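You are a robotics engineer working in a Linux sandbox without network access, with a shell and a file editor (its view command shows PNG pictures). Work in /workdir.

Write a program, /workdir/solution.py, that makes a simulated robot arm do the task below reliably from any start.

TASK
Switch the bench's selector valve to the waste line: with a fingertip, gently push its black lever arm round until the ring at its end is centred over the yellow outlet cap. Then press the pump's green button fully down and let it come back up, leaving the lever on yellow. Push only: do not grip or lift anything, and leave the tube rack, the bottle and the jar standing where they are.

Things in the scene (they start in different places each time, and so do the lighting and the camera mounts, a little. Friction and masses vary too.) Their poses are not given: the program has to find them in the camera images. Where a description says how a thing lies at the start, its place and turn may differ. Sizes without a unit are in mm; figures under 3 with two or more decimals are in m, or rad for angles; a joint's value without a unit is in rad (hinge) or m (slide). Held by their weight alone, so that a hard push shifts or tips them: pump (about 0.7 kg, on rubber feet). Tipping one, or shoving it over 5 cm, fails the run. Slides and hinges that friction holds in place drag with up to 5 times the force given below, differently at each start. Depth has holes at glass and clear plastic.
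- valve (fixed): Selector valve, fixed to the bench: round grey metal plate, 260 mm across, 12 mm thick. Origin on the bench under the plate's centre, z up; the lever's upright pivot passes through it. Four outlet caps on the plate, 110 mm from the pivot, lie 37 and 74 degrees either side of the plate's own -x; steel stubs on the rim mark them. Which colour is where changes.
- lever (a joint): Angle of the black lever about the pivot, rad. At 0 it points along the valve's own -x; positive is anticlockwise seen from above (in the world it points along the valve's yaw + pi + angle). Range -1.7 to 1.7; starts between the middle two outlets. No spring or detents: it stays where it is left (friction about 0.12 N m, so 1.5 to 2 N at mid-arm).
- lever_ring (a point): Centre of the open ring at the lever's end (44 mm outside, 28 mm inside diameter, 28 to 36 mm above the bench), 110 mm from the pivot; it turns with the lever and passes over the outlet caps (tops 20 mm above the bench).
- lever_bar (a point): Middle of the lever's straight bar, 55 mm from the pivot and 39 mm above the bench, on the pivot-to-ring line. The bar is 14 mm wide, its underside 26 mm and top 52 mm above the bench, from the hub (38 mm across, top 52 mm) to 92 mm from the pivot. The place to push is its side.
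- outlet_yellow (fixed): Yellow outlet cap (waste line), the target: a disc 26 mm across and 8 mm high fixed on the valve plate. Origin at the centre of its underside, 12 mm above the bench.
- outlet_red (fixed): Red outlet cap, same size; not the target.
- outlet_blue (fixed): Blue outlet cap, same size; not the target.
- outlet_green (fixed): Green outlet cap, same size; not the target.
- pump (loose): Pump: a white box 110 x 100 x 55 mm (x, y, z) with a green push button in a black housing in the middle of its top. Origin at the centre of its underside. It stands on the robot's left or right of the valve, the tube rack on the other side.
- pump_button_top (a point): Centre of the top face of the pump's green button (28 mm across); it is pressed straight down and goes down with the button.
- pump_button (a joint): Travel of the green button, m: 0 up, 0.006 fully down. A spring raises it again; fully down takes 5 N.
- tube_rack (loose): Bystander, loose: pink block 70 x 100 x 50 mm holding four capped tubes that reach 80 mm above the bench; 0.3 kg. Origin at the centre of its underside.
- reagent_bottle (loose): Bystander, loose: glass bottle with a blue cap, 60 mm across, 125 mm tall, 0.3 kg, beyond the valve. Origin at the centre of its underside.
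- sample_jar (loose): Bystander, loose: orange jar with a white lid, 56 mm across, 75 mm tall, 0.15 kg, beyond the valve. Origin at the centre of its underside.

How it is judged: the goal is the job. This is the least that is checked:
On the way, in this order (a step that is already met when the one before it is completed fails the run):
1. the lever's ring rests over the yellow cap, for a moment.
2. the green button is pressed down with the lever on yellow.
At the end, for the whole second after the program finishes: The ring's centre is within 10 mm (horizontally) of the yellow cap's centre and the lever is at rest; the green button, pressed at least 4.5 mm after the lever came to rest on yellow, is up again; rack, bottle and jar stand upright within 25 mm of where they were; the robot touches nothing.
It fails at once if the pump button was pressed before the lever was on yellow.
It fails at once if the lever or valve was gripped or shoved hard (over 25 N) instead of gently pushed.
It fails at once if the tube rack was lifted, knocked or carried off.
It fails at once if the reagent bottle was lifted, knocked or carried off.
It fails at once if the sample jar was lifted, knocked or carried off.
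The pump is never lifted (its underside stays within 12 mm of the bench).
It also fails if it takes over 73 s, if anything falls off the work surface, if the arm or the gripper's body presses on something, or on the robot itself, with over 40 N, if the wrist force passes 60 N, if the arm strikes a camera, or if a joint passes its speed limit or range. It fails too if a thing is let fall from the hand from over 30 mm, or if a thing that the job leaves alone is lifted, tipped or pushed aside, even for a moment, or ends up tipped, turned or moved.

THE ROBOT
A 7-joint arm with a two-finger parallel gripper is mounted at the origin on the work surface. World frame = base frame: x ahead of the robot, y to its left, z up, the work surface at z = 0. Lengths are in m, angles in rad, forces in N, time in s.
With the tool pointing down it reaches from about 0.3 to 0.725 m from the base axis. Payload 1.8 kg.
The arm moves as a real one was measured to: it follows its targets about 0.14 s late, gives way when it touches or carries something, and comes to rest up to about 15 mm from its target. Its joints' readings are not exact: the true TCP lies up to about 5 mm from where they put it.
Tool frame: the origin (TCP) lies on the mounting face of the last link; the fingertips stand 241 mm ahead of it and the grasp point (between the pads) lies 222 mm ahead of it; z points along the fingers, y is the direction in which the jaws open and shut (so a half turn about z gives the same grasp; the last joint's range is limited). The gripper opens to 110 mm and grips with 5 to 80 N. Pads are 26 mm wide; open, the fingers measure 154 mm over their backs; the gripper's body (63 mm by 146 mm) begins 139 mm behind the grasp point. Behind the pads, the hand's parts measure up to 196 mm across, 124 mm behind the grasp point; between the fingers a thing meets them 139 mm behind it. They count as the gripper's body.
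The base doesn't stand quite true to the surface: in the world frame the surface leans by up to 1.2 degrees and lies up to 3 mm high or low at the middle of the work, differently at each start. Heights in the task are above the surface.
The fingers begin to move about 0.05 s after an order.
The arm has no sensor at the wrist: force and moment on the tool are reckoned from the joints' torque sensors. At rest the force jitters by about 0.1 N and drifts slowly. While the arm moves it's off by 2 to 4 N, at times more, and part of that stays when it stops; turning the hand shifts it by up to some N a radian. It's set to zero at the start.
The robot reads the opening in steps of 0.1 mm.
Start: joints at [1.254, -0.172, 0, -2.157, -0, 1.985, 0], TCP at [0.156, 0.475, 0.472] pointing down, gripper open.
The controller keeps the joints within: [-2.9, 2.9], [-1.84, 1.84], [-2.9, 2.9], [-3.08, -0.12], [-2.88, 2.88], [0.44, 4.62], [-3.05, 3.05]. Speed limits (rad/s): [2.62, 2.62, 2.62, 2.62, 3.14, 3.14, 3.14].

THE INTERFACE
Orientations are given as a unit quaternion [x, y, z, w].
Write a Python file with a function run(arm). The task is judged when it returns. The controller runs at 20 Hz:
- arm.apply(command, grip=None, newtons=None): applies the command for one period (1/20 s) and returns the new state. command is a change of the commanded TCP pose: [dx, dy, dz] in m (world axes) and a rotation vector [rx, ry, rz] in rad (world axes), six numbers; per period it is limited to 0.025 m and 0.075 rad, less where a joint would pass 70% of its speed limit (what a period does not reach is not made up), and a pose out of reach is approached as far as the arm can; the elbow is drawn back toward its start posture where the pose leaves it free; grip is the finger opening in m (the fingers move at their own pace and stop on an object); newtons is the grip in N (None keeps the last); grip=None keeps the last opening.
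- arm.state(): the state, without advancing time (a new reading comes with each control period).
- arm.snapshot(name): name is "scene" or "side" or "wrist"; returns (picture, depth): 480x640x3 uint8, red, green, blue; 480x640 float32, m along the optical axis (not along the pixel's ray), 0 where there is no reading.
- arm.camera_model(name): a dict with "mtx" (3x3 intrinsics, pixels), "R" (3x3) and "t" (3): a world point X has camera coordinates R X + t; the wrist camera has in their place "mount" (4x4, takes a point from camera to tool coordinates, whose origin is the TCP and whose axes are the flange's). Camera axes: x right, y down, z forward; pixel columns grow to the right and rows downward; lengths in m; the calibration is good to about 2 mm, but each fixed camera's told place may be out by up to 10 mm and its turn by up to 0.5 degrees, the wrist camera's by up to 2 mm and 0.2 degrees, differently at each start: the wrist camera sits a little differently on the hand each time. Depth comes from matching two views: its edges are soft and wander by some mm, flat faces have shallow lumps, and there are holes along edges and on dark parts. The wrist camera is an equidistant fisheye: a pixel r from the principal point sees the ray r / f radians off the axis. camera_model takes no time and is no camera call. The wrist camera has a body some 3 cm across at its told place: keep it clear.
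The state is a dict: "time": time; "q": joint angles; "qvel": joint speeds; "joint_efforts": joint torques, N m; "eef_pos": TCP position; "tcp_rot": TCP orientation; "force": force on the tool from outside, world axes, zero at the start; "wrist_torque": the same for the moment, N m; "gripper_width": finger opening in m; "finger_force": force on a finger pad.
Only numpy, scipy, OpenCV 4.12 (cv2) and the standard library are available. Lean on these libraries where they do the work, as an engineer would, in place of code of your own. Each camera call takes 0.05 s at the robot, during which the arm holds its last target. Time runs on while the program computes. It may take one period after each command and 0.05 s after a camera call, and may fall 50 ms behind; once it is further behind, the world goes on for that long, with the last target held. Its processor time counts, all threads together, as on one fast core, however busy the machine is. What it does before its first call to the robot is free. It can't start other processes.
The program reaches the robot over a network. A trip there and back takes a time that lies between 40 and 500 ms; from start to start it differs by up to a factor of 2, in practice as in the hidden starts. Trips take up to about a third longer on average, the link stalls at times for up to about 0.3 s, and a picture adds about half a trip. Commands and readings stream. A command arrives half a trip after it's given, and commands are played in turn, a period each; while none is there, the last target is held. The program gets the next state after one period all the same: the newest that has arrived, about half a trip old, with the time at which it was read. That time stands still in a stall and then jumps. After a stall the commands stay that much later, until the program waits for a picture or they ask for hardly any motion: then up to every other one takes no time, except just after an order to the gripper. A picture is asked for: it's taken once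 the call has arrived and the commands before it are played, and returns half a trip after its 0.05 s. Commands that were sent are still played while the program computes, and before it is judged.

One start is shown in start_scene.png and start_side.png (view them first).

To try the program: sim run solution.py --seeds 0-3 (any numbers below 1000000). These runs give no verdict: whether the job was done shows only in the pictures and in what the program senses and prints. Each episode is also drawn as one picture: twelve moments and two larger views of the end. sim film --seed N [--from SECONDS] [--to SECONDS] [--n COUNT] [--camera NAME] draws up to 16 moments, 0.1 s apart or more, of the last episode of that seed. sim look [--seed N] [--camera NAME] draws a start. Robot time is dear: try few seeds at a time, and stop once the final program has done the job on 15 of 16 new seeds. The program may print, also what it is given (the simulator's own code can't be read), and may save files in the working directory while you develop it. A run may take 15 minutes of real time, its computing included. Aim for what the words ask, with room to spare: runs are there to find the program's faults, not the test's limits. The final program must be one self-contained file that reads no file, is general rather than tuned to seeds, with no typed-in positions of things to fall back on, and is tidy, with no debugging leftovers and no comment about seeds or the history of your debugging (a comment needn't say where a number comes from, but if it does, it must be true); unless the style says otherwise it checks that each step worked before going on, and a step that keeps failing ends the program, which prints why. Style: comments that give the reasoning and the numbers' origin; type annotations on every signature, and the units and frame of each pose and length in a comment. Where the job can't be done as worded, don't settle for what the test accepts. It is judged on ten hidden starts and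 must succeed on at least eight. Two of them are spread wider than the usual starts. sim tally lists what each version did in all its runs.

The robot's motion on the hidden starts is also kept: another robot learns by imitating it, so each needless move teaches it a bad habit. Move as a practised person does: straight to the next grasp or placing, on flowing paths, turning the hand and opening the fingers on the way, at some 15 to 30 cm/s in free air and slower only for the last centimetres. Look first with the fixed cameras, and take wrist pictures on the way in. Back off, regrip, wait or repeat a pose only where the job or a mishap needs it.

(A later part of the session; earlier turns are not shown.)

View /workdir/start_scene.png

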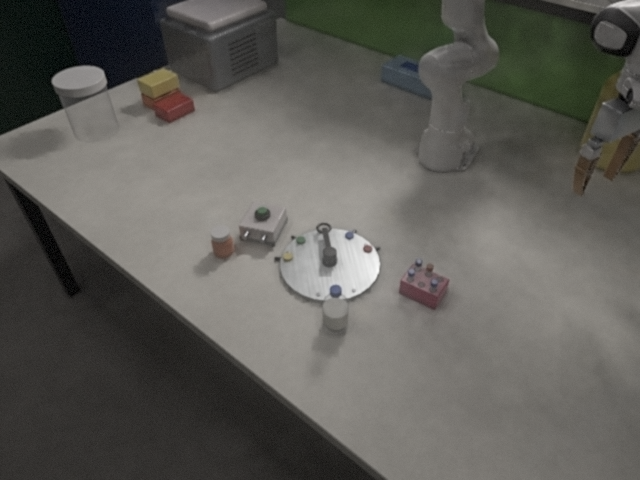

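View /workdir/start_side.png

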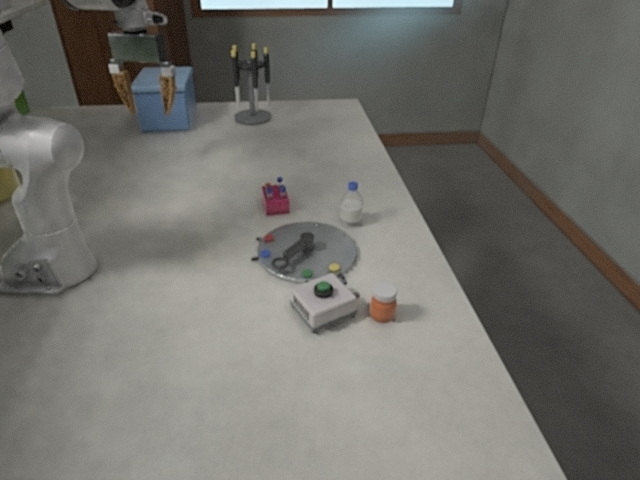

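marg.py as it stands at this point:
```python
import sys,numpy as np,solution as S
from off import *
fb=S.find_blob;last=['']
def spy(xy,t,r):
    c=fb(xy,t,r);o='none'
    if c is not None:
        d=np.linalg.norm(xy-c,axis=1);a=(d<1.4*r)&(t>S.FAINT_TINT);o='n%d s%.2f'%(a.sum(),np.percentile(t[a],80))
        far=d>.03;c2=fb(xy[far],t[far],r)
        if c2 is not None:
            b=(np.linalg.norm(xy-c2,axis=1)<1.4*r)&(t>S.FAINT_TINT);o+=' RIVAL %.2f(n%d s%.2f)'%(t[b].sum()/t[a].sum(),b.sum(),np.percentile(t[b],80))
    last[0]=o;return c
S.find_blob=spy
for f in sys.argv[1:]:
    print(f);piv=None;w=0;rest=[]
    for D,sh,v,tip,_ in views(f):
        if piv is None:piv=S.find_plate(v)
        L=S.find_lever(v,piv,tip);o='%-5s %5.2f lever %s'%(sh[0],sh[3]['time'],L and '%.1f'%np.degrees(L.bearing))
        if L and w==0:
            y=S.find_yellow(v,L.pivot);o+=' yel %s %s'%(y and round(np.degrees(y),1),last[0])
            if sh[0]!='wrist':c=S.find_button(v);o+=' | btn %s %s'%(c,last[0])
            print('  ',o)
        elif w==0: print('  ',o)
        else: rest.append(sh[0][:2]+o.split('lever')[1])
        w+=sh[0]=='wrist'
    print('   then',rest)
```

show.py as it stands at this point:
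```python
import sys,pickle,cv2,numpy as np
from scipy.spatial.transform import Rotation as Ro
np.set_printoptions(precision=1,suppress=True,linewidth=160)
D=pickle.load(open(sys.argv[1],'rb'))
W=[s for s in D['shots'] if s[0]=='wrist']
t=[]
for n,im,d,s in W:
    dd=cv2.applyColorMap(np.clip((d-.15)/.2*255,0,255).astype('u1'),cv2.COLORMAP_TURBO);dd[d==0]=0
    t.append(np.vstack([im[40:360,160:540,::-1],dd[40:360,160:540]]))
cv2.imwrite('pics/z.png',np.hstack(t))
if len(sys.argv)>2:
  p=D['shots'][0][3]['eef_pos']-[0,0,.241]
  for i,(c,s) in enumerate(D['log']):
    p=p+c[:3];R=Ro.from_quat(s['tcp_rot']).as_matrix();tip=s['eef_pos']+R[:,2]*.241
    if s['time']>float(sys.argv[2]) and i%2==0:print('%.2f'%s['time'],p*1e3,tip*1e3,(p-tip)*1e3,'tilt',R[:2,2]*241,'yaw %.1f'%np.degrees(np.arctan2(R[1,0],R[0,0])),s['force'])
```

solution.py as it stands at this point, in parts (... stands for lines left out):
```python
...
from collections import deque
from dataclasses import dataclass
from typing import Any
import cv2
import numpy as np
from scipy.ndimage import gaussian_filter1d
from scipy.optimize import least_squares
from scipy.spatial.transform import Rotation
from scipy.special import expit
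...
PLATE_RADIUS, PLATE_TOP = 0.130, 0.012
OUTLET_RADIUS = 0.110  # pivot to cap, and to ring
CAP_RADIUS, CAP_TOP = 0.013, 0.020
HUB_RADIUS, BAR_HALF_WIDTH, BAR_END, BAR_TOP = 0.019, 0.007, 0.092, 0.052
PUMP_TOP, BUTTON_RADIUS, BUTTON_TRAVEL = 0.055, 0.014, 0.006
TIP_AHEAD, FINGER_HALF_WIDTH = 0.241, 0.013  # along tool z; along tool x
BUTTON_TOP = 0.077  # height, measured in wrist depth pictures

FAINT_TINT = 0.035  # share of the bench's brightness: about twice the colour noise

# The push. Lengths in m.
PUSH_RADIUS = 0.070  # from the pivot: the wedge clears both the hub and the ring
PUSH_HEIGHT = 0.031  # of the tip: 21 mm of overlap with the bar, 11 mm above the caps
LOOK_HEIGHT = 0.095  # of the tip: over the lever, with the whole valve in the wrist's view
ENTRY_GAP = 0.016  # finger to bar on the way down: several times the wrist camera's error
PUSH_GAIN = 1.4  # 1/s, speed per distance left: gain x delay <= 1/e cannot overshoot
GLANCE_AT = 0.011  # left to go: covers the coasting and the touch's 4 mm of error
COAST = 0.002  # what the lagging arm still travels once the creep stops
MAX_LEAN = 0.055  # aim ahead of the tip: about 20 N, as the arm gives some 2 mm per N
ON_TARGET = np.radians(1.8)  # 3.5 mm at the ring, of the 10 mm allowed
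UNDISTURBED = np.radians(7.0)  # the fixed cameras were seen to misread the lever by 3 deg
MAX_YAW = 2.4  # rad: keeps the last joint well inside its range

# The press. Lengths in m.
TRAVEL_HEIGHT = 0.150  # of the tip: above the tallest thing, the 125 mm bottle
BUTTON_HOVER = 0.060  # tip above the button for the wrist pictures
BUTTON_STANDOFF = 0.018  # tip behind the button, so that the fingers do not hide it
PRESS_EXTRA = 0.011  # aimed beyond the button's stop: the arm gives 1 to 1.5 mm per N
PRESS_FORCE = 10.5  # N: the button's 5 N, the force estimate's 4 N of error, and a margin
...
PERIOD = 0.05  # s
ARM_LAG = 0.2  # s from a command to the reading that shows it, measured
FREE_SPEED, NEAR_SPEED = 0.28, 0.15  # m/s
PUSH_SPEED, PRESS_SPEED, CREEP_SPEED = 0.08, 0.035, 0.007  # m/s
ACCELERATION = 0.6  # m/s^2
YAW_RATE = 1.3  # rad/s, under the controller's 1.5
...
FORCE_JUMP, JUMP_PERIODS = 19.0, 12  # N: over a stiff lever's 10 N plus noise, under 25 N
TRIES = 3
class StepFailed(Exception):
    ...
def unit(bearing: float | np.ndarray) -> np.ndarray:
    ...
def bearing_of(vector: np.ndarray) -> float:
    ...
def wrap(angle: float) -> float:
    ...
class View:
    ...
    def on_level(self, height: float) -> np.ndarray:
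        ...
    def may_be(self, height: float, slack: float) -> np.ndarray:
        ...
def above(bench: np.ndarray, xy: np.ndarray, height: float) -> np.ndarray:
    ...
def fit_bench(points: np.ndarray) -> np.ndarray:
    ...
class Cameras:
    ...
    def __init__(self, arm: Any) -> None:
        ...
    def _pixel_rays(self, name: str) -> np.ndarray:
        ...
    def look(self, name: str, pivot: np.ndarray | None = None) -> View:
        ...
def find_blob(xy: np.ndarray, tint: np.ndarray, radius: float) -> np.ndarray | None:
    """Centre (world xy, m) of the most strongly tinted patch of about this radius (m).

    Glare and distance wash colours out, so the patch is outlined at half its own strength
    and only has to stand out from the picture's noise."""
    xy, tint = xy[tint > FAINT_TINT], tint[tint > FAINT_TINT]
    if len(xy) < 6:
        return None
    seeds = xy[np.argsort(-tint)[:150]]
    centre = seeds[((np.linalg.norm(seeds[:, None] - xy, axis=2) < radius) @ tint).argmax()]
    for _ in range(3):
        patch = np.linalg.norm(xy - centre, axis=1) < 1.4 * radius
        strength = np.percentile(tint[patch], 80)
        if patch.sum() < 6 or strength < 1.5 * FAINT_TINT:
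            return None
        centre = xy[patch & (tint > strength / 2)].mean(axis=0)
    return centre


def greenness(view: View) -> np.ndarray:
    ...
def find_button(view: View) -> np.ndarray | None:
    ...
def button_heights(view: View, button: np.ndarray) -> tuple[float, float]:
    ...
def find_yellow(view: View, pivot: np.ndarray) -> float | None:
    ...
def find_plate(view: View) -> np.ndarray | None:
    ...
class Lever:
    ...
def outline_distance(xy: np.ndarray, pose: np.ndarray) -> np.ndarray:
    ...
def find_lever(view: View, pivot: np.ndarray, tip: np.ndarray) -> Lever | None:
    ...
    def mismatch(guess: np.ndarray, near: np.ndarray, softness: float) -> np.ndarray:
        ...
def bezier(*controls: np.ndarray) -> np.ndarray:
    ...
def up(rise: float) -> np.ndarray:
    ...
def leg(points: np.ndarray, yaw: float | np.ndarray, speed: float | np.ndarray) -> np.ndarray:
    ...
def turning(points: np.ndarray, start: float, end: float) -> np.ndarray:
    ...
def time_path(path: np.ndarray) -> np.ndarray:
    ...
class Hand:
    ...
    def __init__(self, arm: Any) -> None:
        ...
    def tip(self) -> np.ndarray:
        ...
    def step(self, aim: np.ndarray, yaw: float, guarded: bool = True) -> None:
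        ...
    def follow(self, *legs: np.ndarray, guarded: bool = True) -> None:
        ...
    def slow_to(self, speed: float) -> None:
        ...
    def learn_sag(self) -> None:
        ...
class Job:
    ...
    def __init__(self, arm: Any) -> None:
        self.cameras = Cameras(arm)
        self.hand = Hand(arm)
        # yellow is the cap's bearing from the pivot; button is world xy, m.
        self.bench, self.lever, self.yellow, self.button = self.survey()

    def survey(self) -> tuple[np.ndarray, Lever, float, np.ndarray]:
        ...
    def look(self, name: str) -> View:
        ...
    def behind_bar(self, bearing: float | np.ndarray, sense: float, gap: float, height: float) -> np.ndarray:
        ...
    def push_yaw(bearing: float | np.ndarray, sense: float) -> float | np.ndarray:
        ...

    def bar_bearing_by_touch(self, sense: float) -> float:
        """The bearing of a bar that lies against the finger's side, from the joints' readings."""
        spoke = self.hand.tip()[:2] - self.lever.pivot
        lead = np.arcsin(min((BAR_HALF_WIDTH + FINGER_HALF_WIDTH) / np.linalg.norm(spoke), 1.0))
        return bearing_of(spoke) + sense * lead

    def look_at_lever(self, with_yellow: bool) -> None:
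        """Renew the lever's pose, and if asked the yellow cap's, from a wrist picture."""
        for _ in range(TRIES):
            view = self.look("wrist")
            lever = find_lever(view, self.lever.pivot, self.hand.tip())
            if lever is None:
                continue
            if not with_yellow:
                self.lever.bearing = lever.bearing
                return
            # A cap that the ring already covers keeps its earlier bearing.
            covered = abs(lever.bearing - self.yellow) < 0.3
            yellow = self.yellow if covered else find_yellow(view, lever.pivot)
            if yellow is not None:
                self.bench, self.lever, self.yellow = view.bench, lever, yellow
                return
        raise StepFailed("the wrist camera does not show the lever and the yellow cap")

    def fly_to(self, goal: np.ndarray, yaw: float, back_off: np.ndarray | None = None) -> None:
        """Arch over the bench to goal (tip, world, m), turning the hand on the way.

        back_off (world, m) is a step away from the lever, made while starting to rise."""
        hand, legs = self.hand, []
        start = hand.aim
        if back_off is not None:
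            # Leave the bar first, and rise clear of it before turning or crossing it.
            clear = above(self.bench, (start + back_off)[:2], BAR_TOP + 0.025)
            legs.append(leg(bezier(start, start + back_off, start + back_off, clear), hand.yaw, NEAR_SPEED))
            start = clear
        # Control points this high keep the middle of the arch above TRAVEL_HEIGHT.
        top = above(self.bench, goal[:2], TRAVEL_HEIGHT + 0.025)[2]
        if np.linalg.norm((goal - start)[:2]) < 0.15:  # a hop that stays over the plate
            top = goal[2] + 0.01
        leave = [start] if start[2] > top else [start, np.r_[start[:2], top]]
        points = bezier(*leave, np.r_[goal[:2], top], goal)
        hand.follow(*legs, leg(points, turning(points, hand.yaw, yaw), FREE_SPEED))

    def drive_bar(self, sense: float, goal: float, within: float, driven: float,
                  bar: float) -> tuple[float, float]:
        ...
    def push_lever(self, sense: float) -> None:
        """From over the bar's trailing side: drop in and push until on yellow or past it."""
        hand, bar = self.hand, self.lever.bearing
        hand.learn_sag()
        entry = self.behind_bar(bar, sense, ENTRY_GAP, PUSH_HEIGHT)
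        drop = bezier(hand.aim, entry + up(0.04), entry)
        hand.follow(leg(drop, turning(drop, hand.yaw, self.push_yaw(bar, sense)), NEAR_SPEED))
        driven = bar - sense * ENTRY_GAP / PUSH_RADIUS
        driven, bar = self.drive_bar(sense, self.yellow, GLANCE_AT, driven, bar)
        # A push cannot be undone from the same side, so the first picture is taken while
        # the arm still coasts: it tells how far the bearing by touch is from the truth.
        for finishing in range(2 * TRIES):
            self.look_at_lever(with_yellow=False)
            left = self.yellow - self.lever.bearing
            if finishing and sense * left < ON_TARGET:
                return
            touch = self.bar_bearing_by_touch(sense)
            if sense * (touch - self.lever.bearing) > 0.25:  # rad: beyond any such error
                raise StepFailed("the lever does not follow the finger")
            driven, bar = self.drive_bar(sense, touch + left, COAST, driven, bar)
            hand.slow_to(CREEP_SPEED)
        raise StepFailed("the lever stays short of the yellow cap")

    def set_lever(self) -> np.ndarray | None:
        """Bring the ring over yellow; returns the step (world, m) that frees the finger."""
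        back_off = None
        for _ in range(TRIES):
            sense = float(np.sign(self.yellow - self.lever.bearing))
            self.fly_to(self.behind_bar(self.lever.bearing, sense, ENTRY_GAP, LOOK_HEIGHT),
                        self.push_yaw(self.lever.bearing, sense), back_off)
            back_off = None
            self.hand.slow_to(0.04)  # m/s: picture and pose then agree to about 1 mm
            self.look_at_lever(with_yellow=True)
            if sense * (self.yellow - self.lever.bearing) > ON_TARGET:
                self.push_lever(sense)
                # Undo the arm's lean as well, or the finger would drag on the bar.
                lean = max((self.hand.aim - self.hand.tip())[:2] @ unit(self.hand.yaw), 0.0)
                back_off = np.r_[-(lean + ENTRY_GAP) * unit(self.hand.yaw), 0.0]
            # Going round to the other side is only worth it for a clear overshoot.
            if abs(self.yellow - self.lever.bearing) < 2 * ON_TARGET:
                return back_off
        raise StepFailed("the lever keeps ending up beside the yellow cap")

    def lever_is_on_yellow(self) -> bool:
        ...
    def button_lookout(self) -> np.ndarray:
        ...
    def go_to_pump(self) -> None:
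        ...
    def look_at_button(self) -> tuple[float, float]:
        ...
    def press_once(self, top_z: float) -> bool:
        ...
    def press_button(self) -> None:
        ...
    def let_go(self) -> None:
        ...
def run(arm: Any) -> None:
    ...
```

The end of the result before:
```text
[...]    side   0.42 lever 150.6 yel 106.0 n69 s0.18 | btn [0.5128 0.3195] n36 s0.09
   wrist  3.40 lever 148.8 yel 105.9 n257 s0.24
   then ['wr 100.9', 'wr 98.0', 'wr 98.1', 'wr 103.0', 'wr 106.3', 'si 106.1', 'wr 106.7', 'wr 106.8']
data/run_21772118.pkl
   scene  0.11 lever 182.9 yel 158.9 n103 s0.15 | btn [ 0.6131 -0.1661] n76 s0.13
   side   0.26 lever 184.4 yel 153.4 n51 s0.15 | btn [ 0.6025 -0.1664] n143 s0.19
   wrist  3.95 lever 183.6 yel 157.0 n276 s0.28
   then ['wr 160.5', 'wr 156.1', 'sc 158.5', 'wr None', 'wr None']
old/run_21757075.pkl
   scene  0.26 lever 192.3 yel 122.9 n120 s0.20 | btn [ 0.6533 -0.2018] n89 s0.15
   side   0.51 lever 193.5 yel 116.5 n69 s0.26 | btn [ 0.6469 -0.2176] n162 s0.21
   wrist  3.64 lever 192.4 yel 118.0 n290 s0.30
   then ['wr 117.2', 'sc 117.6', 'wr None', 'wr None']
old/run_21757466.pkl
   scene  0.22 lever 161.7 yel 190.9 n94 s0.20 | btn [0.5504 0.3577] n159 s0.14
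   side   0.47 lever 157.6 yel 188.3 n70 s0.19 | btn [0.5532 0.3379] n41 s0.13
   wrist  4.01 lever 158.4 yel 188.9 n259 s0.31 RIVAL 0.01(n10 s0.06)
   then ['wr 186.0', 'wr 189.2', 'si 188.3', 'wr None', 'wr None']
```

```bash
cd /workdir; cat > ed.py <<'E'
s=open('solution.py').read()
def rep(a,b,n=1):
    global s
    assert s.count(a)==n,(a,s.count(a))
    s=s.replace(a,b)
def between(a,b,new):
    global s
    i=s.index(a);j=s.index(b,i) if b else len(s);s=s[:i]+new+s[j:]
rep("FAINT_TINT = 0.035  # share of the bench's brightness: about twice the colour noise","FAINT_TINT = 0.035  # share of the bench's brightness; caps and button measure 0.09 or more\nSMALLEST_PATCH = 18  # pixels: half of the button as the farthest camera sees it")
rep("if len(xy) < 6:","if len(xy) < SMALLEST_PATCH:")
rep("patch.sum() < 6 or","patch.sum() < SMALLEST_PATCH or")
rep("MAX_LEAN = 0.055  # aim ahead of the tip: about 20 N, as the arm gives some 2 mm per N","MAX_LEAN = 0.050  # aim ahead of the tip: about 20 N, as the arm gives some 2.5 mm per N")
between("    def look_at_lever","    def fly_to",'''    def look_at_valve(self) -> None:
        """From above the lever: renew the bench, the pivot and the lever with the wrist camera.

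        The yellow cap is measured the first time only, as the ring covers it afterwards."""
        for _ in range(TRIES):
            view = self.look("wrist")
            if (lever := find_lever(view, self.lever.pivot, self.hand.tip())) is None:
                continue
            yellow = self.yellow if self.yellow_seen_close else find_yellow(view, lever.pivot)
            if yellow is not None:
                self.bench, self.lever, self.yellow = view.bench, lever, yellow
                self.yellow_seen_close = True
                return
        raise StepFailed("the wrist camera does not show the lever and the yellow cap")

    def look_at_lever(self) -> None:
        """During the push: renew the lever's bearing only, so that the arc stays in place."""
        for _ in range(TRIES):
            lever = find_lever(self.look("wrist"), self.lever.pivot, self.hand.tip())
            if lever is not None:
                self.lever.bearing = lever.bearing
                return
        raise StepFailed("the wrist camera does not show the lever")

''')
rep("self.look_at_lever(with_yellow=False)","self.look_at_lever()")
rep("self.look_at_lever(with_yellow=True)","self.look_at_valve()")
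rep("= self.survey()\n","= self.survey()\n        self.yellow_seen_close = False\n")
rep("  # m/s: picture and pose then agree to about 1 mm","  # m/s: at most 2 mm of travel during the picture")
open('solution.py','w').write(s)
E
python3 ed.py; echo "_spy(Job,'look_at_valve',_l)" >> rec.txt; mv data/run_* old; cat solution.py rec.txt > dev.py; sim run dev.py --seeds 4; sim run dev.py --seeds 7-10; python3 marg.py data/run_*; python3 ov.py data/run_*
```

View /workdir/pics/z.png

```text
seed 4: ran (13.96 s, 0.2 s of it while the program computed)
  peaks (forces smoothed over 0.04 s; joint_speed as a share of its limit): {'wrist_N': 14.51, 'joint_speed': 0.3}
  printed:
    0.47 survey piv [0.5419 0.0576] lever 147.4 yellow 105.3 btn [0.5163 0.3314] tip [0.1564 0.4751 0.2313] aim-tip [-0.  0.  0.]
    3.40 look_at_valve piv [0.5471 0.0607] lever 148.83 yellow 105.87 tip [0.4573 0.0642 0.1002] aim-tip [6.3 0.7 3.3]
    6.25 look_at_lever piv [0.5471 0.0607] lever 107.91 yellow 105.87 tip [0.5048 0.1182 0.0394] aim-tip [15.   7.1 -3.7]
    6.62 look_at_lever piv [0.5471 0.0607] lever 105.85 yellow 105.87 tip [0.5071 0.1195 0.0391] aim-tip [13.1  5.9 -3.4]
    8.95 look_at_button (array([0.5254, 0.3422]), array([0.0813, 0.0216])) tip [0.4995 0.3252 0.1411] aim-tip [ 0.2 -0.8  1.7]
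    Pressed with 11 N, 5.3 mm below the button's top as seen.
    12.62 look_at_button (array([0.5244, 0.3416]), array([0.0792, 0.0216])) tip [0.5203 0.339  0.1455] aim-tip [-11.5  -3.8  -2.7]
    Done: the ring is 0.0 mm from the yellow cap's centre and the button is up again.
    data/run_21788816.pkl
seed 4 drawn, picture: /workdir/pics/film_13_4.png
1 run
seed 7: ran (16.24 s, 0.58 s of it while the program computed)
  peaks (forces smoothed over 0.04 s; joint_speed as a share of its limit): {'wrist_N': 16.9, 'joint_speed': 0.32}
  printed:
    0.51 survey piv [0.5475 0.1291] lever 171.9 yellow 93.8 btn [ 0.5279 -0.3897] tip [0.1564 0.4751 0.2313] aim-tip [-0. -0. -0.]
    3.69 look_at_valve piv [0.5562 0.1247] lever 171.80 yellow 93.04 tip [0.4684 0.1017 0.0952] aim-tip [4.7 1.7 2. ]
    6.77 look_at_lever piv [0.5562 0.1247] lever 93.95 yellow 93.04 tip [0.5324 0.1893 0.0397] aim-tip [13.4  5.1 -0.7]
    7.11 look_at_lever piv [0.5562 0.1247] lever 91.09 yellow 93.04 tip [0.5335 0.1896 0.0397] aim-tip [12.3  4.8 -0.8]
    10.82 look_at_button (array([ 0.5353, -0.3999]), array([0.0751, 0.0214])) tip [ 0.5129 -0.3906  0.1293] aim-tip [-2.4 -3.7  1.6]
    Pressed with 11 N, 7.0 mm below the button's top as seen.
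    14.78 look_at_button (array([ 0.5349, -0.3996]), array([0.0745, 0.0214])) tip [ 0.527  -0.4054  0.1322] aim-tip [-9.1  0.9 -1.4]
    Done: the ring is 3.7 mm from the yellow cap's centre and the button is up again.
    data/run_21794936.pkl
seed 8: ran (16.45 s, 1.07 s of it while the program computed)
  peaks (forces smoothed over 0.04 s; joint_speed as a share of its limit): {'wrist_N': 13.76, 'joint_speed': 0.27}
  printed:
    1.31 survey piv [ 0.5912 -0.0272] lever 188.2 yellow 232.9 btn [0.4178 0.2936] tip [0.1564 0.4752 0.2313] aim-tip [-0. -0. -0.]
    4.97 look_at_valve piv [ 0.5857 -0.0206] lever 189.48 yellow 230.80 tip [ 0.5122 -0.0031  0.0895] aim-tip [4.5 1.6 3.2]
    7.50 look_at_lever piv [ 0.5857 -0.0206] lever 224.76 yellow 230.80 tip [ 0.5227 -0.0555  0.0336] aim-tip [ 11.6 -12.5  -0.8]
    8.62 look_at_lever piv [ 0.5857 -0.0206] lever 230.41 yellow 230.80 tip [ 0.5265 -0.0619  0.0337] aim-tip [ 12.7 -11.1  -0.9]
    11.72 look_at_button (array([0.4144, 0.3084]), array([0.0792, 0.0214])) tip [0.4044 0.3014 0.1416] aim-tip [-0.5  3.7 -1.2]
    Pressed with 11 N, 5.8 mm below the button's top as seen.
    15.12 look_at_button (array([0.4143, 0.3079]), array([0.0789, 0.0214])) tip [0.4096 0.3246 0.1389] aim-tip [-9.  -4.7  1.6]
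    Done: the ring is 0.8 mm from the yellow cap's centre and the button is up again.
    data/run_21796149.pkl
seed 9: ran (16.48 s, 1.3 s of it while the program computed)
  peaks (forces smoothed over 0.04 s; joint_speed as a share of its limit): {'wrist_N': 15.35, 'joint_speed': 0.31}
  printed:
    1.38 survey piv [ 0.625  -0.0578] lever 194.2 yellow 250.6 btn [ 0.6376 -0.3173] tip [0.1564 0.4751 0.2313] aim-tip [0. 0. 0.]
    4.89 look_at_valve piv [ 0.6323 -0.0646] lever 192.87 yellow 250.51 tip [ 0.5432 -0.0409  0.0867] aim-tip [5.1 0.8 3.8]
    7.72 look_at_lever piv [ 0.6323 -0.0646] lever 246.00 yellow 250.51 tip [ 0.5893 -0.1207  0.0375] aim-tip [13.3 -7.4 -3.7]
    8.91 look_at_lever piv [ 0.6323 -0.0646] lever 253.61 yellow 250.51 tip [ 0.5944 -0.1244  0.0375] aim-tip [13.1 -5.7 -3.7]
    11.21 look_at_button (array([ 0.6454, -0.3267]), array([0.082 , 0.0215])) tip [ 0.6219 -0.3104  0.1385] aim-tip [-0.8  0.3  1.9]
    Pressed with 11 N, 7.3 mm below the button's top as seen.
    15.14 look_at_button (array([ 0.6426, -0.3255]), array([0.0786, 0.0215])) tip [ 0.6399 -0.3185  0.1439] aim-tip [-11.   -1.1  -3.5]
    Done: the ring is 6.0 mm from the yellow cap's centre and the button is up again.
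    data/run_21796168.pkl
seed 10: ran (16.73 s, 1.32 s of it while the program computed)
  peaks (forces smoothed over 0.04 s; joint_speed as a share of its limit): {'wrist_N': 14.75, 'joint_speed': 0.3}
  printed:
    1.38 survey piv [0.543 0.013] lever 139.9 yellow 186.4 btn [ 0.559  -0.2791] tip [0.1564 0.4751 0.2313] aim-tip [ 0. -0. -0.]
    5.16 look_at_valve piv [0.5447 0.0059] lever 140.10 yellow 183.95 tip [0.5077 0.0827 0.0981] aim-tip [5.  2.9 3.8]
    7.83 look_at_lever piv [0.5447 0.0059] lever 175.48 yellow 183.95 tip [0.4832 0.0276 0.0318] aim-tip [ -8.3 -16.1   3.8]
    9.02 look_at_lever piv [0.5447 0.0059] lever 184.28 yellow 183.95 tip [0.4804 0.0183 0.0317] aim-tip [ -5.6 -16.    3.7]
    11.67 look_at_button (array([ 0.5617, -0.2908]), array([0.0792, 0.0214])) tip [ 0.558  -0.2575  0.1368] aim-tip [-0.5 -3.6  0.7]
    Pressed with 11 N, 5.8 mm below the button's top as seen.
    15.41 look_at_button (array([ 0.5608, -0.2918]), array([0.0788, 0.0215])) tip [ 0.5704 -0.2708  0.1395] aim-tip [-10.2  -2.   -2.2]
    Done: the ring is 0.6 mm from the yellow cap's centre and the button is up again.
    data/run_21795571.pkl
seed 7 drawn, picture: /workdir/pics/film_17_7.png
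seed 8 drawn, picture: /workdir/pics/film_17_8.png
seed 9 drawn, picture: /workdir/pics/film_17_9.png
seed 10 drawn, picture: /workdir/pics/film_17_10.png
4 run
data/run_21788816.pkl
   scene  0.20 lever 144.3 yel 109.0 n73 s0.12 | btn [0.5203 0.3432] n130 s0.09
   side   0.42 lever 150.6 yel 106.0 n69 s0.18 | btn [0.5128 0.3195] n36 s0.09
   wrist  3.40 lever 148.8 yel 105.9 n257 s0.24
   then ['wr 107.9', 'wr 105.9', 'si 107.7', 'wr 105.5', 'wr 105.6']
data/run_21794936.pkl
   scene  0.14 lever 171.0 yel 95.8 n127 s0.21 | btn [ 0.5279 -0.3838] n72 s0.13
   side   0.43 lever 172.8 yel 92.4 n60 s0.21 | btn [ 0.5279 -0.3956] n265 s0.21
   wrist  3.62 lever 171.8 yel 93.0 n254 s0.28
   then ['wr 94.0', 'wr 91.1', 'sc 94.1', 'wr None', 'wr None']
data/run_21795571.pkl
   scene  1.15 lever 140.1 yel 185.6 n85 s0.22 | btn [ 0.563  -0.2735] n64 s0.11
   side   1.33 lever 139.7 yel 182.6 n90 s0.24 | btn [ 0.5552 -0.2846] n144 s0.11
   wrist  5.07 lever 140.1 yel 184.0 n256 s0.35
   then ['wr 175.5', 'wr 184.3', 'sc 187.4', 'wr None', 'wr None']
data/run_21796149.pkl
   scene  1.06 lever 191.8 yel 232.5 n39 s0.09 | btn [0.4229 0.3065] n108 s0.13
   side   1.31 lever 184.6 yel 228.3 n108 s0.23 | btn [0.4127 0.2807] n56 s0.13
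   wrist  4.92 lever 189.5 yel 230.8 n263 s0.30
   then ['wr 224.8', 'wr 230.4', 'si 230.8', 'wr None', 'wr None']
data/run_21796168.pkl
   scene  1.04 lever 192.1 yel 250.4 n66 s0.15 | btn [ 0.6397 -0.3128] n79 s0.13
   side   1.32 lever 196.3 yel 252.1 n95 s0.18 | btn [ 0.6357 -0.322 ] n198 s0.17
   wrist  4.81 lever 192.9 yel 250.5 n244 s0.15
   then ['wr 246.0', 'wr 253.6', 'sc 256.0', 'wr 253.5', 'wr 253.9']
data/run_21788816.pkl stale ['xxx'] 218
data/run_21794936.pkl stale ['xx', 'xxxxx', 'x'] 249
data/run_21795571.pkl stale ['xx', 'xx'] 254
data/run_21796149.pkl stale ['xxxx', 'xxxx', 'x'] 245
data/run_21796168.pkl stale [] 248
```

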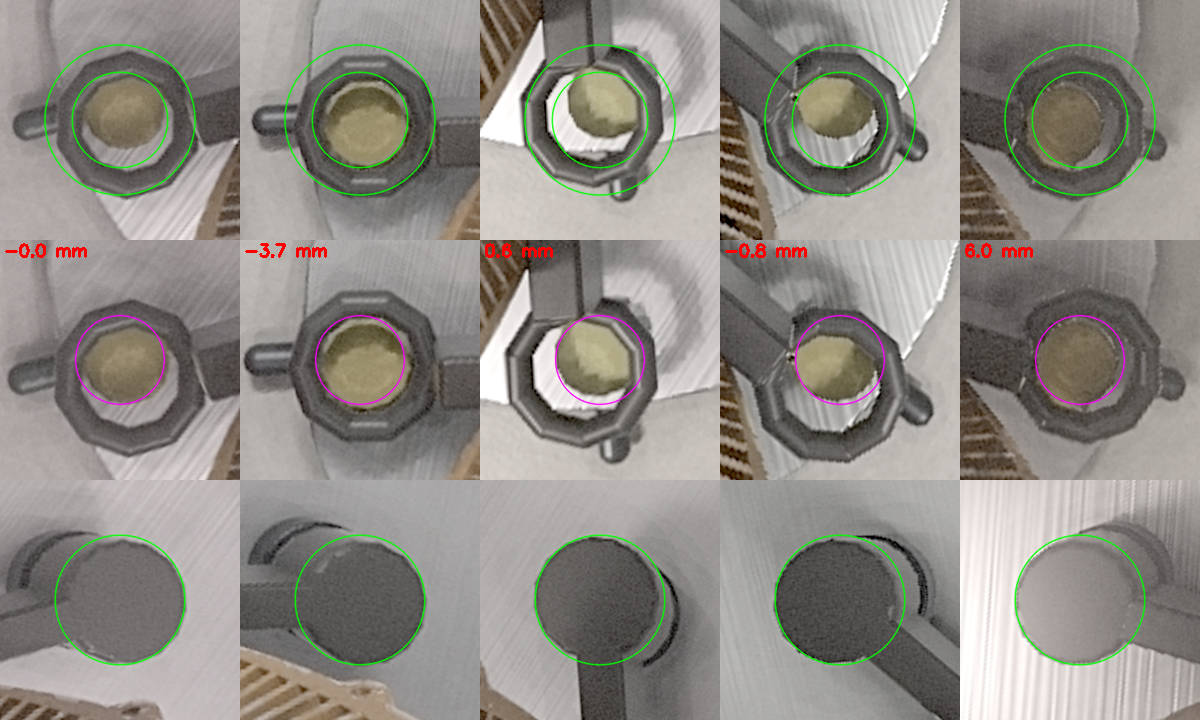

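```bash
cd /workdir; python3 show.py data/run_21794936.pkl 4.6 | head -22; echo; python3 show.py data/run_21796168.pkl 6.4 | head -26;  python3 show.py data/run_21796168.pkl 11.2 | head -36
```

```text
4.64 [486.8 102.2  37.9] [480.2  98.4  38.8] [ 6.6  3.7 -1. ] tilt [-0.5 -3.4] yaw 81.6 [0.  2.6 1.5]
4.74 [487.7 109.1  38. ] [479.5  98.   33.9] [ 8.2 11.1  4.2] tilt [-1.3 -4.2] yaw 81.6 [-0.2  0.   1.4]
4.83 [488.8 117.   38.2] [479.8  98.9  33.5] [ 9.1 18.1  4.7] tilt [-1.4 -4.1] yaw 81.7 [-0.8  0.1  3.1]
4.93 [489.6 125.   38.4] [481.8 102.8  35.1] [ 7.8 22.2  3.3] tilt [-0.4 -3.4] yaw 82.0 [-0.8 -2.6 -0.3]
5.04 [490.4 133.   38.6] [484.  110.5  37.4] [ 6.4 22.5  1.2] tilt [ 0.9 -2.3] yaw 82.3 [ 0.1 -3.   0.9]
5.12 [491.6 141.   38.8] [484.5 116.1  38.2] [ 7.1 24.9  0.6] tilt [ 1.2 -2. ] yaw 81.4 [-1.2 -4.1  1.1]
5.24 [494.3 148.6  39. ] [484.  120.2  38.1] [10.2 28.4  0.9] tilt [ 0.3 -2.2] yaw 77.2 [-1.7 -8.3  0.2]
5.33 [497.5 155.9  39.2] [483.8 124.7  38.1] [13.7 31.3  1.1] tilt [-0.3 -2.4] yaw 72.7 [-1.5 -7.3  1.2]
5.44 [501.3 162.9  39.5] [484.6 131.7  38.3] [16.8 31.2  1.1] tilt [-0.7 -2.6] yaw 68.6 [-2.2 -6.5  2.2]
5.53 [505.9 169.5  39.7] [485.8 137.7  38.5] [20.  31.8  1.2] tilt [-1.3 -2.9] yaw 65.3 [-3.2 -5.2  2.1]
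5.64 [511.1 175.5  39.9] [487.7 144.3  38.7] [23.4 31.2  1.3] tilt [-2.2 -3.5] yaw 60.7 [-2.3 -5.9  1. ]
5.74 [517.  180.9  40.1] [489.8 150.2  38.8] [27.2 30.7  1.3] tilt [-3.1 -4.1] yaw 55.6 [-4.3 -6.   2.6]
5.84 [523.5 185.7  40.3] [492.6 156.3  39. ] [30.9 29.4  1.3] tilt [-4.  -4.3] yaw 50.4 [-6.1 -5.5  0.7]
5.94 [529.7 189.5  40.5] [496.4 162.5  39.2] [33.4 26.9  1.4] tilt [-4.7 -4.2] yaw 45.2 [-8.1 -7.   0.8]
6.03 [535.5 192.1  40.7] [500.7 168.1  39.3] [34.8 24.   1.4] tilt [-5.1 -4.1] yaw 40.6 [-6.7 -6.8  2.2]
6.14 [540.4 193.8  40.8] [506.5 174.1  39.4] [33.9 19.8  1.3] tilt [-5.5 -3.8] yaw 35.7 [-7.6 -4.1  1.1]
6.24 [544.5 194.9  40.9] [512.2 178.7  39.6] [32.3 16.2  1.3] tilt [-5.7 -3.5] yaw 31.3 [-6.9 -6.1  1.5]
6.33 [547.5 195.5  40.9] [517.2 182.1  39.6] [30.3 13.4  1.3] tilt [-5.7 -3.2] yaw 27.4 [-6.6 -3.7  2.7]
6.44 [549.7 195.9  41. ] [522.5 185.1  39.7] [27.2 10.8  1.3] tilt [-5.6 -2.9] yaw 23.4 [-6.6 -4.4  2.7]
6.81 [550.5 196.   41. ] [532.9 189.4  39.7] [17.6  6.6  1.3] tilt [-4.6 -2.9] yaw 16.5 [-6.  -4.8  1.9]
7.17 [550.5 196.   41. ] [533.5 189.6  39.7] [17.   6.4  1.3] tilt [-4.5 -2.9] yaw 16.1 [-6.1 -4.7  2.3]
7.27 [548.9 195.6  41. ] [533.5 189.6  39.7] [15.5  6.   1.3] tilt [-4.5 -2.9] yaw 16.1 [-6.  -4.6  2.4]

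6.49 [576.5 -98.4  37.6] [559.4 -70.9  37.9] [ 17.1 -27.5  -0.2] tilt [-1.2 -0.6] yaw -66.1 [-6.3  5.7 -1. ]
6.59 [ 580.9 -105.1   37.6] [560.5 -77.1  37.9] [ 20.4 -28.   -0.3] tilt [-1.6  0.1] yaw -62.3 [-11.    5.2  -0.9]
6.69 [ 585.5 -110.9   37.7] [562.6 -84.1  38. ] [ 22.9 -26.8  -0.3] tilt [-2.1  0.6] yaw -59.2 [-9.3  3.5 -2.6]
6.79 [ 590.  -115.4   37.7] [565.  -90.3  38.1] [ 25.  -25.2  -0.4] tilt [-2.9  1.2] yaw -55.4 [-11.3   4.    0.9]
6.89 [ 594.2 -119.1   37.7] [567.7 -95.9  38.1] [ 26.5 -23.2  -0.5] tilt [-3.8  2. ] yaw -51.4 [-10.8   2.4   0.4]
6.99 [ 597.9 -121.8   37.6] [ 570.7 -101.1   38.2] [ 27.3 -20.8  -0.5] tilt [-4.4  2.7] yaw -47.5 [-13.9   1.8   0.9]
7.09 [ 601.2 -123.9   37.6] [ 573.8 -105.6   38.1] [ 27.4 -18.3  -0.5] tilt [-4.8  3.4] yaw -43.8 [-9.8  1.9  1.4]
7.19 [ 603.9 -125.4   37.6] [ 577.2 -109.7   38. ] [ 26.8 -15.8  -0.3] tilt [-5.1  3.4] yaw -40.3 [-11.1   0.2  -0.1]
7.29 [ 606.  -126.5   37.6] [ 580.3 -113.1   37.8] [ 25.7 -13.5  -0.1] tilt [-5.3  3.1] yaw -37.0 [-11.8   1.    0.5]
7.39 [ 607.7 -127.3   37.6] [ 583.2 -115.8   37.6] [ 24.5 -11.5   0. ] tilt [-5.5  2.8] yaw -34.1 [-12.6  -0.8   1.1]
7.83 [ 608.4 -127.6   37.6] [ 589.7 -121.    37.5] [18.6 -6.6  0.1] tilt [-5.2  1.8] yaw -29.3 [-11.5  -1.2   0.9]
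7.92 [ 609.  -127.9   37.6] [ 589.8 -121.1   37.5] [19.2 -6.8  0.1] tilt [-5.2  1.6] yaw -29.1 [-11.4  -1.4   0.7]
8.02 [ 609.6 -128.2   37.6] [ 589.9 -121.2   37.5] [19.7 -6.9  0.1] tilt [-5.2  1.5] yaw -28.7 [-11.9  -2.2  -0.2]
8.12 [ 610.3 -128.4   37.6] [ 590.3 -121.6   37.5] [20.  -6.9  0.1] tilt [-5.3  1.5] yaw -28.1 [-12.3  -2.6   0.2]
8.22 [ 610.9 -128.7   37.6] [ 590.8 -122.    37.5] [20.1 -6.7  0.1] tilt [-5.3  1.5] yaw -27.5 [-13.2  -0.7   0.6]
8.32 [ 611.6 -129.    37.6] [ 591.4 -122.4   37.5] [20.2 -6.5  0.1] tilt [-5.4  1.4] yaw -26.9 [-13.7  -2.4  -0.4]
8.43 [ 612.2 -129.2   37.6] [ 592.  -122.9   37.5] [20.2 -6.3  0.1] tilt [-5.4  1.4] yaw -26.2 [-13.3  -1.5  -0.2]
8.53 [ 612.6 -129.3   37.6] [ 592.7 -123.3   37.5] [19.9 -6.   0.1] tilt [-5.4  1.3] yaw -25.6 [-13.   -2.1  -0.6]
8.62 [ 612.6 -129.3   37.6] [ 593.3 -123.8   37.5] [19.2 -5.5  0.1] tilt [-5.4  1.3] yaw -25.0 [-12.6  -0.2   1.4]
8.72 [ 612.6 -129.3   37.6] [ 593.9 -124.1   37.5] [18.7 -5.2  0.1] tilt [-5.3  1.2] yaw -24.7 [-11.4  -0.4   1.3]
9.01 [ 612.2 -129.2   37.6] [ 594.5 -124.4   37.5] [17.7 -4.8  0.1] tilt [-5.2  1.1] yaw -24.5 [-10.7  -0.9   0.5]
9.11 [ 609.1 -127.8   37.6] [ 594.5 -124.4   37.5] [14.7 -3.4  0.1] tilt [-5.2  1.1] yaw -24.5 [-10.7  -1.1   0.8]
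9.21 [ 601.  -124.3   38.2] [ 594.5 -124.4   37.5] [6.5 0.1 0.7] tilt [-5.2  1.1] yaw -24.4 [-10.7  -1.3   1.2]
9.31 [ 590.6 -119.7   43.2] [ 594.4 -124.3   37.4] [-3.9  4.6  5.8] tilt [-5.3  1. ] yaw -24.4 [-10.2  -1.5   0.5]
9.41 [ 585.7 -117.6   56. ] [ 594.3 -123.1   36.7] [-8.6  5.5 19.3] tilt [-5.2  1.1] yaw -24.3 [-6.5 -2.8 -0.6]
9.51 [ 584.9 -117.3   70.9] [ 594.4 -120.4   36.4] [-9.5  3.1 34.5] tilt [-4.2  1.3] yaw -24.1 [-3.4 -4.9 -2.7]
11.26 [ 626.2 -309.3  144.2] [ 622.5 -310.6  139.2] [3.7 1.2 5.1] tilt [-1.8 -4.9] yaw -23.9 [-6.  -3.4 -0.7]
11.36 [ 627.2 -310.1  143.7] [ 623.1 -310.8  139.9] [4.1 0.8 3.8] tilt [-1.5 -5.1] yaw -23.9 [-5.9 -2.5 -1.2]
11.46 [ 631.7 -313.1  141.1] [ 623.2 -310.9  140.1] [ 8.4 -2.3  1. ] tilt [-1.4 -5.1] yaw -23.9 [-6.  -2.9 -1. ]
11.56 [ 639.4 -318.5  134.4] [ 623.4 -310.8  140.2] [16.  -7.7 -5.8] tilt [-1.4 -5.1] yaw -23.9 [-6.2 -3.1 -1.5]
11.66 [ 646.3 -323.3  123. ] [ 625.1 -311.6  140.1] [ 21.3 -11.8 -17.1] tilt [-1.4 -5.1] yaw -23.9 [-7.1 -3.1 -1.4]
11.75 [ 649.1 -325.3  109.5] [ 629.1 -314.   137.8] [ 20.1 -11.4 -28.3] tilt [-1.2 -5.3] yaw -23.9 [-8.2 -3.2 -1.4]
11.86 [ 649.6 -325.6   99.5] [ 634.7 -318.1  129.4] [ 14.9  -7.6 -29.9] tilt [-1.6 -5.2] yaw -24.0 [-6.  -3.7 -0.1]
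11.96 [ 649.6 -325.7   94.3] [ 637.9 -320.9  116.1] [ 11.8  -4.7 -21.7] tilt [-3.1 -4.6] yaw -24.0 [-4.1 -3.6 -0.2]
12.06 [ 649.6 -325.7   90.8] [ 640.  -322.9  101.4] [  9.6  -2.8 -10.6] tilt [-4.1 -4.2] yaw -24.0 [-5.1 -2.9 -1.6]
12.16 [ 649.6 -325.7   87.3] [ 641.  -323.5   90.2] [ 8.7 -2.1 -3. ] tilt [-4.8 -3.8] yaw -24.0 [-4.1 -1.7 -1. ]
12.26 [ 649.6 -325.7   83.8] [ 641.5 -323.5   84.4] [ 8.1 -2.2 -0.7] tilt [-5.  -3.5] yaw -24.0 [-3.8 -3.1 -2.3]
12.36 [ 649.6 -325.7   80.3] [ 642.2 -323.3   82.5] [ 7.5 -2.3 -2.3] tilt [-4.8 -3.4] yaw -24.0 [-5.  -2.4  0.1]
12.46 [ 649.6 -325.7   76.8] [ 642.9 -323.2   82. ] [ 6.7 -2.4 -5.2] tilt [-4.3 -3.3] yaw -24.0 [-6.1 -3.3  1.5]
12.56 [ 649.6 -325.7   73.3] [ 643.  -323.3   81.3] [ 6.6 -2.4 -8. ] tilt [-4.3 -3.1] yaw -24.0 [-5.4 -3.6  2.2]
12.65 [ 649.6 -325.7   71.1] [ 643.  -323.3   80.4] [ 6.6 -2.4 -9.3] tilt [-4.2 -2.9] yaw -24.0 [-6.6 -3.2  3.4]
12.76 [ 649.6 -325.7   70.7] [ 643.  -323.3   78.5] [ 6.6 -2.4 -7.8] tilt [-4.3 -2.7] yaw -24.0 [-7.  -3.2  3.9]
12.86 [ 649.6 -325.7   69.5] [ 643.  -323.3   77.1] [ 6.6 -2.3 -7.6] tilt [-4.3 -2.5] yaw -24.0 [-7.3 -3.8  3.5]
12.96 [ 649.6 -325.7   67.1] [ 643.  -323.3   76.7] [ 6.6 -2.4 -9.6] tilt [-4.3 -2.3] yaw -24.0 [-7.1 -4.2  5.3]
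13.06 [ 649.6 -325.7   64.7] [ 643.1 -323.3   76.6] [  6.6  -2.4 -11.9] tilt [-4.2 -2.2] yaw -24.1 [-7.2 -4.2  5. ]
13.16 [ 649.6 -325.7   62.3] [ 643.1 -323.3   75.8] [  6.6  -2.3 -13.5] tilt [-4.2 -2. ] yaw -24.1 [-7.5 -4.1  5.1]
13.26 [ 649.6 -325.7   59.9] [ 643.1 -323.3   75. ] [  6.5  -2.3 -15.1] tilt [-4.2 -1.9] yaw -24.1 [-8.9 -4.7  7.6]
13.35 [ 649.6 -325.7   57.5] [ 643.1 -323.3   75. ] [  6.5  -2.3 -17.5] tilt [-4.2 -1.8] yaw -24.1 [-9.7 -4.5  8.1]
13.46 [ 649.6 -325.7   55.1] [ 643.1 -323.3   75. ] [  6.5  -2.3 -19.9] tilt [-4.1 -1.6] yaw -24.1 [-9.7 -4.4  8.3]
13.56 [ 649.6 -325.7   52.7] [ 643.2 -323.3   74.9] [  6.5  -2.3 -22.2] tilt [-4.  -1.5] yaw -24.1 [-10.1  -4.3   8.9]
13.66 [ 649.6 -325.7   50.3] [ 643.2 -323.3   74.8] [  6.5  -2.3 -24.5] tilt [-4.  -1.4] yaw -24.1 [-10.4  -3.8   9.6]
13.75 [ 649.6 -325.7   47.9] [ 643.2 -323.3   74.7] [  6.4  -2.3 -26.8] tilt [-3.9 -1.3] yaw -24.1 [-10.5  -4.3  10.7]
13.86 [ 649.6 -325.7   48.2] [ 643.2 -323.3   74.6] [  6.4  -2.3 -26.3] tilt [-3.8 -1.2] yaw -24.1 [-10.8  -4.   12.3]
13.96 [ 649.6 -325.7   51.6] [ 643.2 -323.3   74.5] [  6.4  -2.3 -22.9] tilt [-3.8 -1.1] yaw -24.1 [-10.9  -3.9  12.6]
14.06 [ 649.6 -325.7   60.6] [ 643.2 -323.3   74.5] [  6.4  -2.3 -13.9] tilt [-3.8 -1.1] yaw -24.2 [-10.8  -4.   12.7]
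14.16 [ 649.5 -325.6   75.6] [ 643.2 -323.3   74.6] [ 6.2 -2.2  1. ] tilt [-3.7 -1. ] yaw -24.2 [-10.5  -3.8  11.8]
14.25 [ 648.3 -325.1   96. ] [ 643.4 -323.4   75.2] [ 4.9 -1.7 20.9] tilt [-3.5 -1. ] yaw -24.2 [-10.   -3.2   5.5]
14.36 [ 644.4 -323.4  116.8] [ 643.5 -323.4   77. ] [ 0.8  0.  39.8] tilt [-3.5 -0.9] yaw -24.2 [-8.  -3.6 -1. ]
14.46 [ 639.1 -321.1  132.1] [ 644.7 -323.5   84.8] [-5.6  2.4 47.3] tilt [-2.9 -1. ] yaw -24.2 [-5.4 -4.1 -4.8]
14.56 [ 635.2 -319.3  141.5] [ 646.8 -323.1   98.9] [-11.7   3.8  42.6] tilt [-1.2 -1.3] yaw -24.1 [-2.8 -2.  -3.3]
14.66 [ 633.4 -318.6  145.5] [ 645.9 -321.7  116. ] [-12.5   3.1  29.6] tilt [-0.1 -1.5] yaw -24.1 [-4.4 -4.4 -3.1]
14.76 [ 633.1 -318.5  146.2] [ 644.  -320.4  132.1] [-10.9   1.9  14.1] tilt [ 0.8 -1.6] yaw -24.1 [-5.6 -3.1 -2. ]
Exception ignored on flushing sys.stdout:
BrokenPipeError: [Errno 32] Broken pipe
Exception ignored on flushing sys.stdout:
BrokenPipeError: [Errno 32] Broken pipe
```

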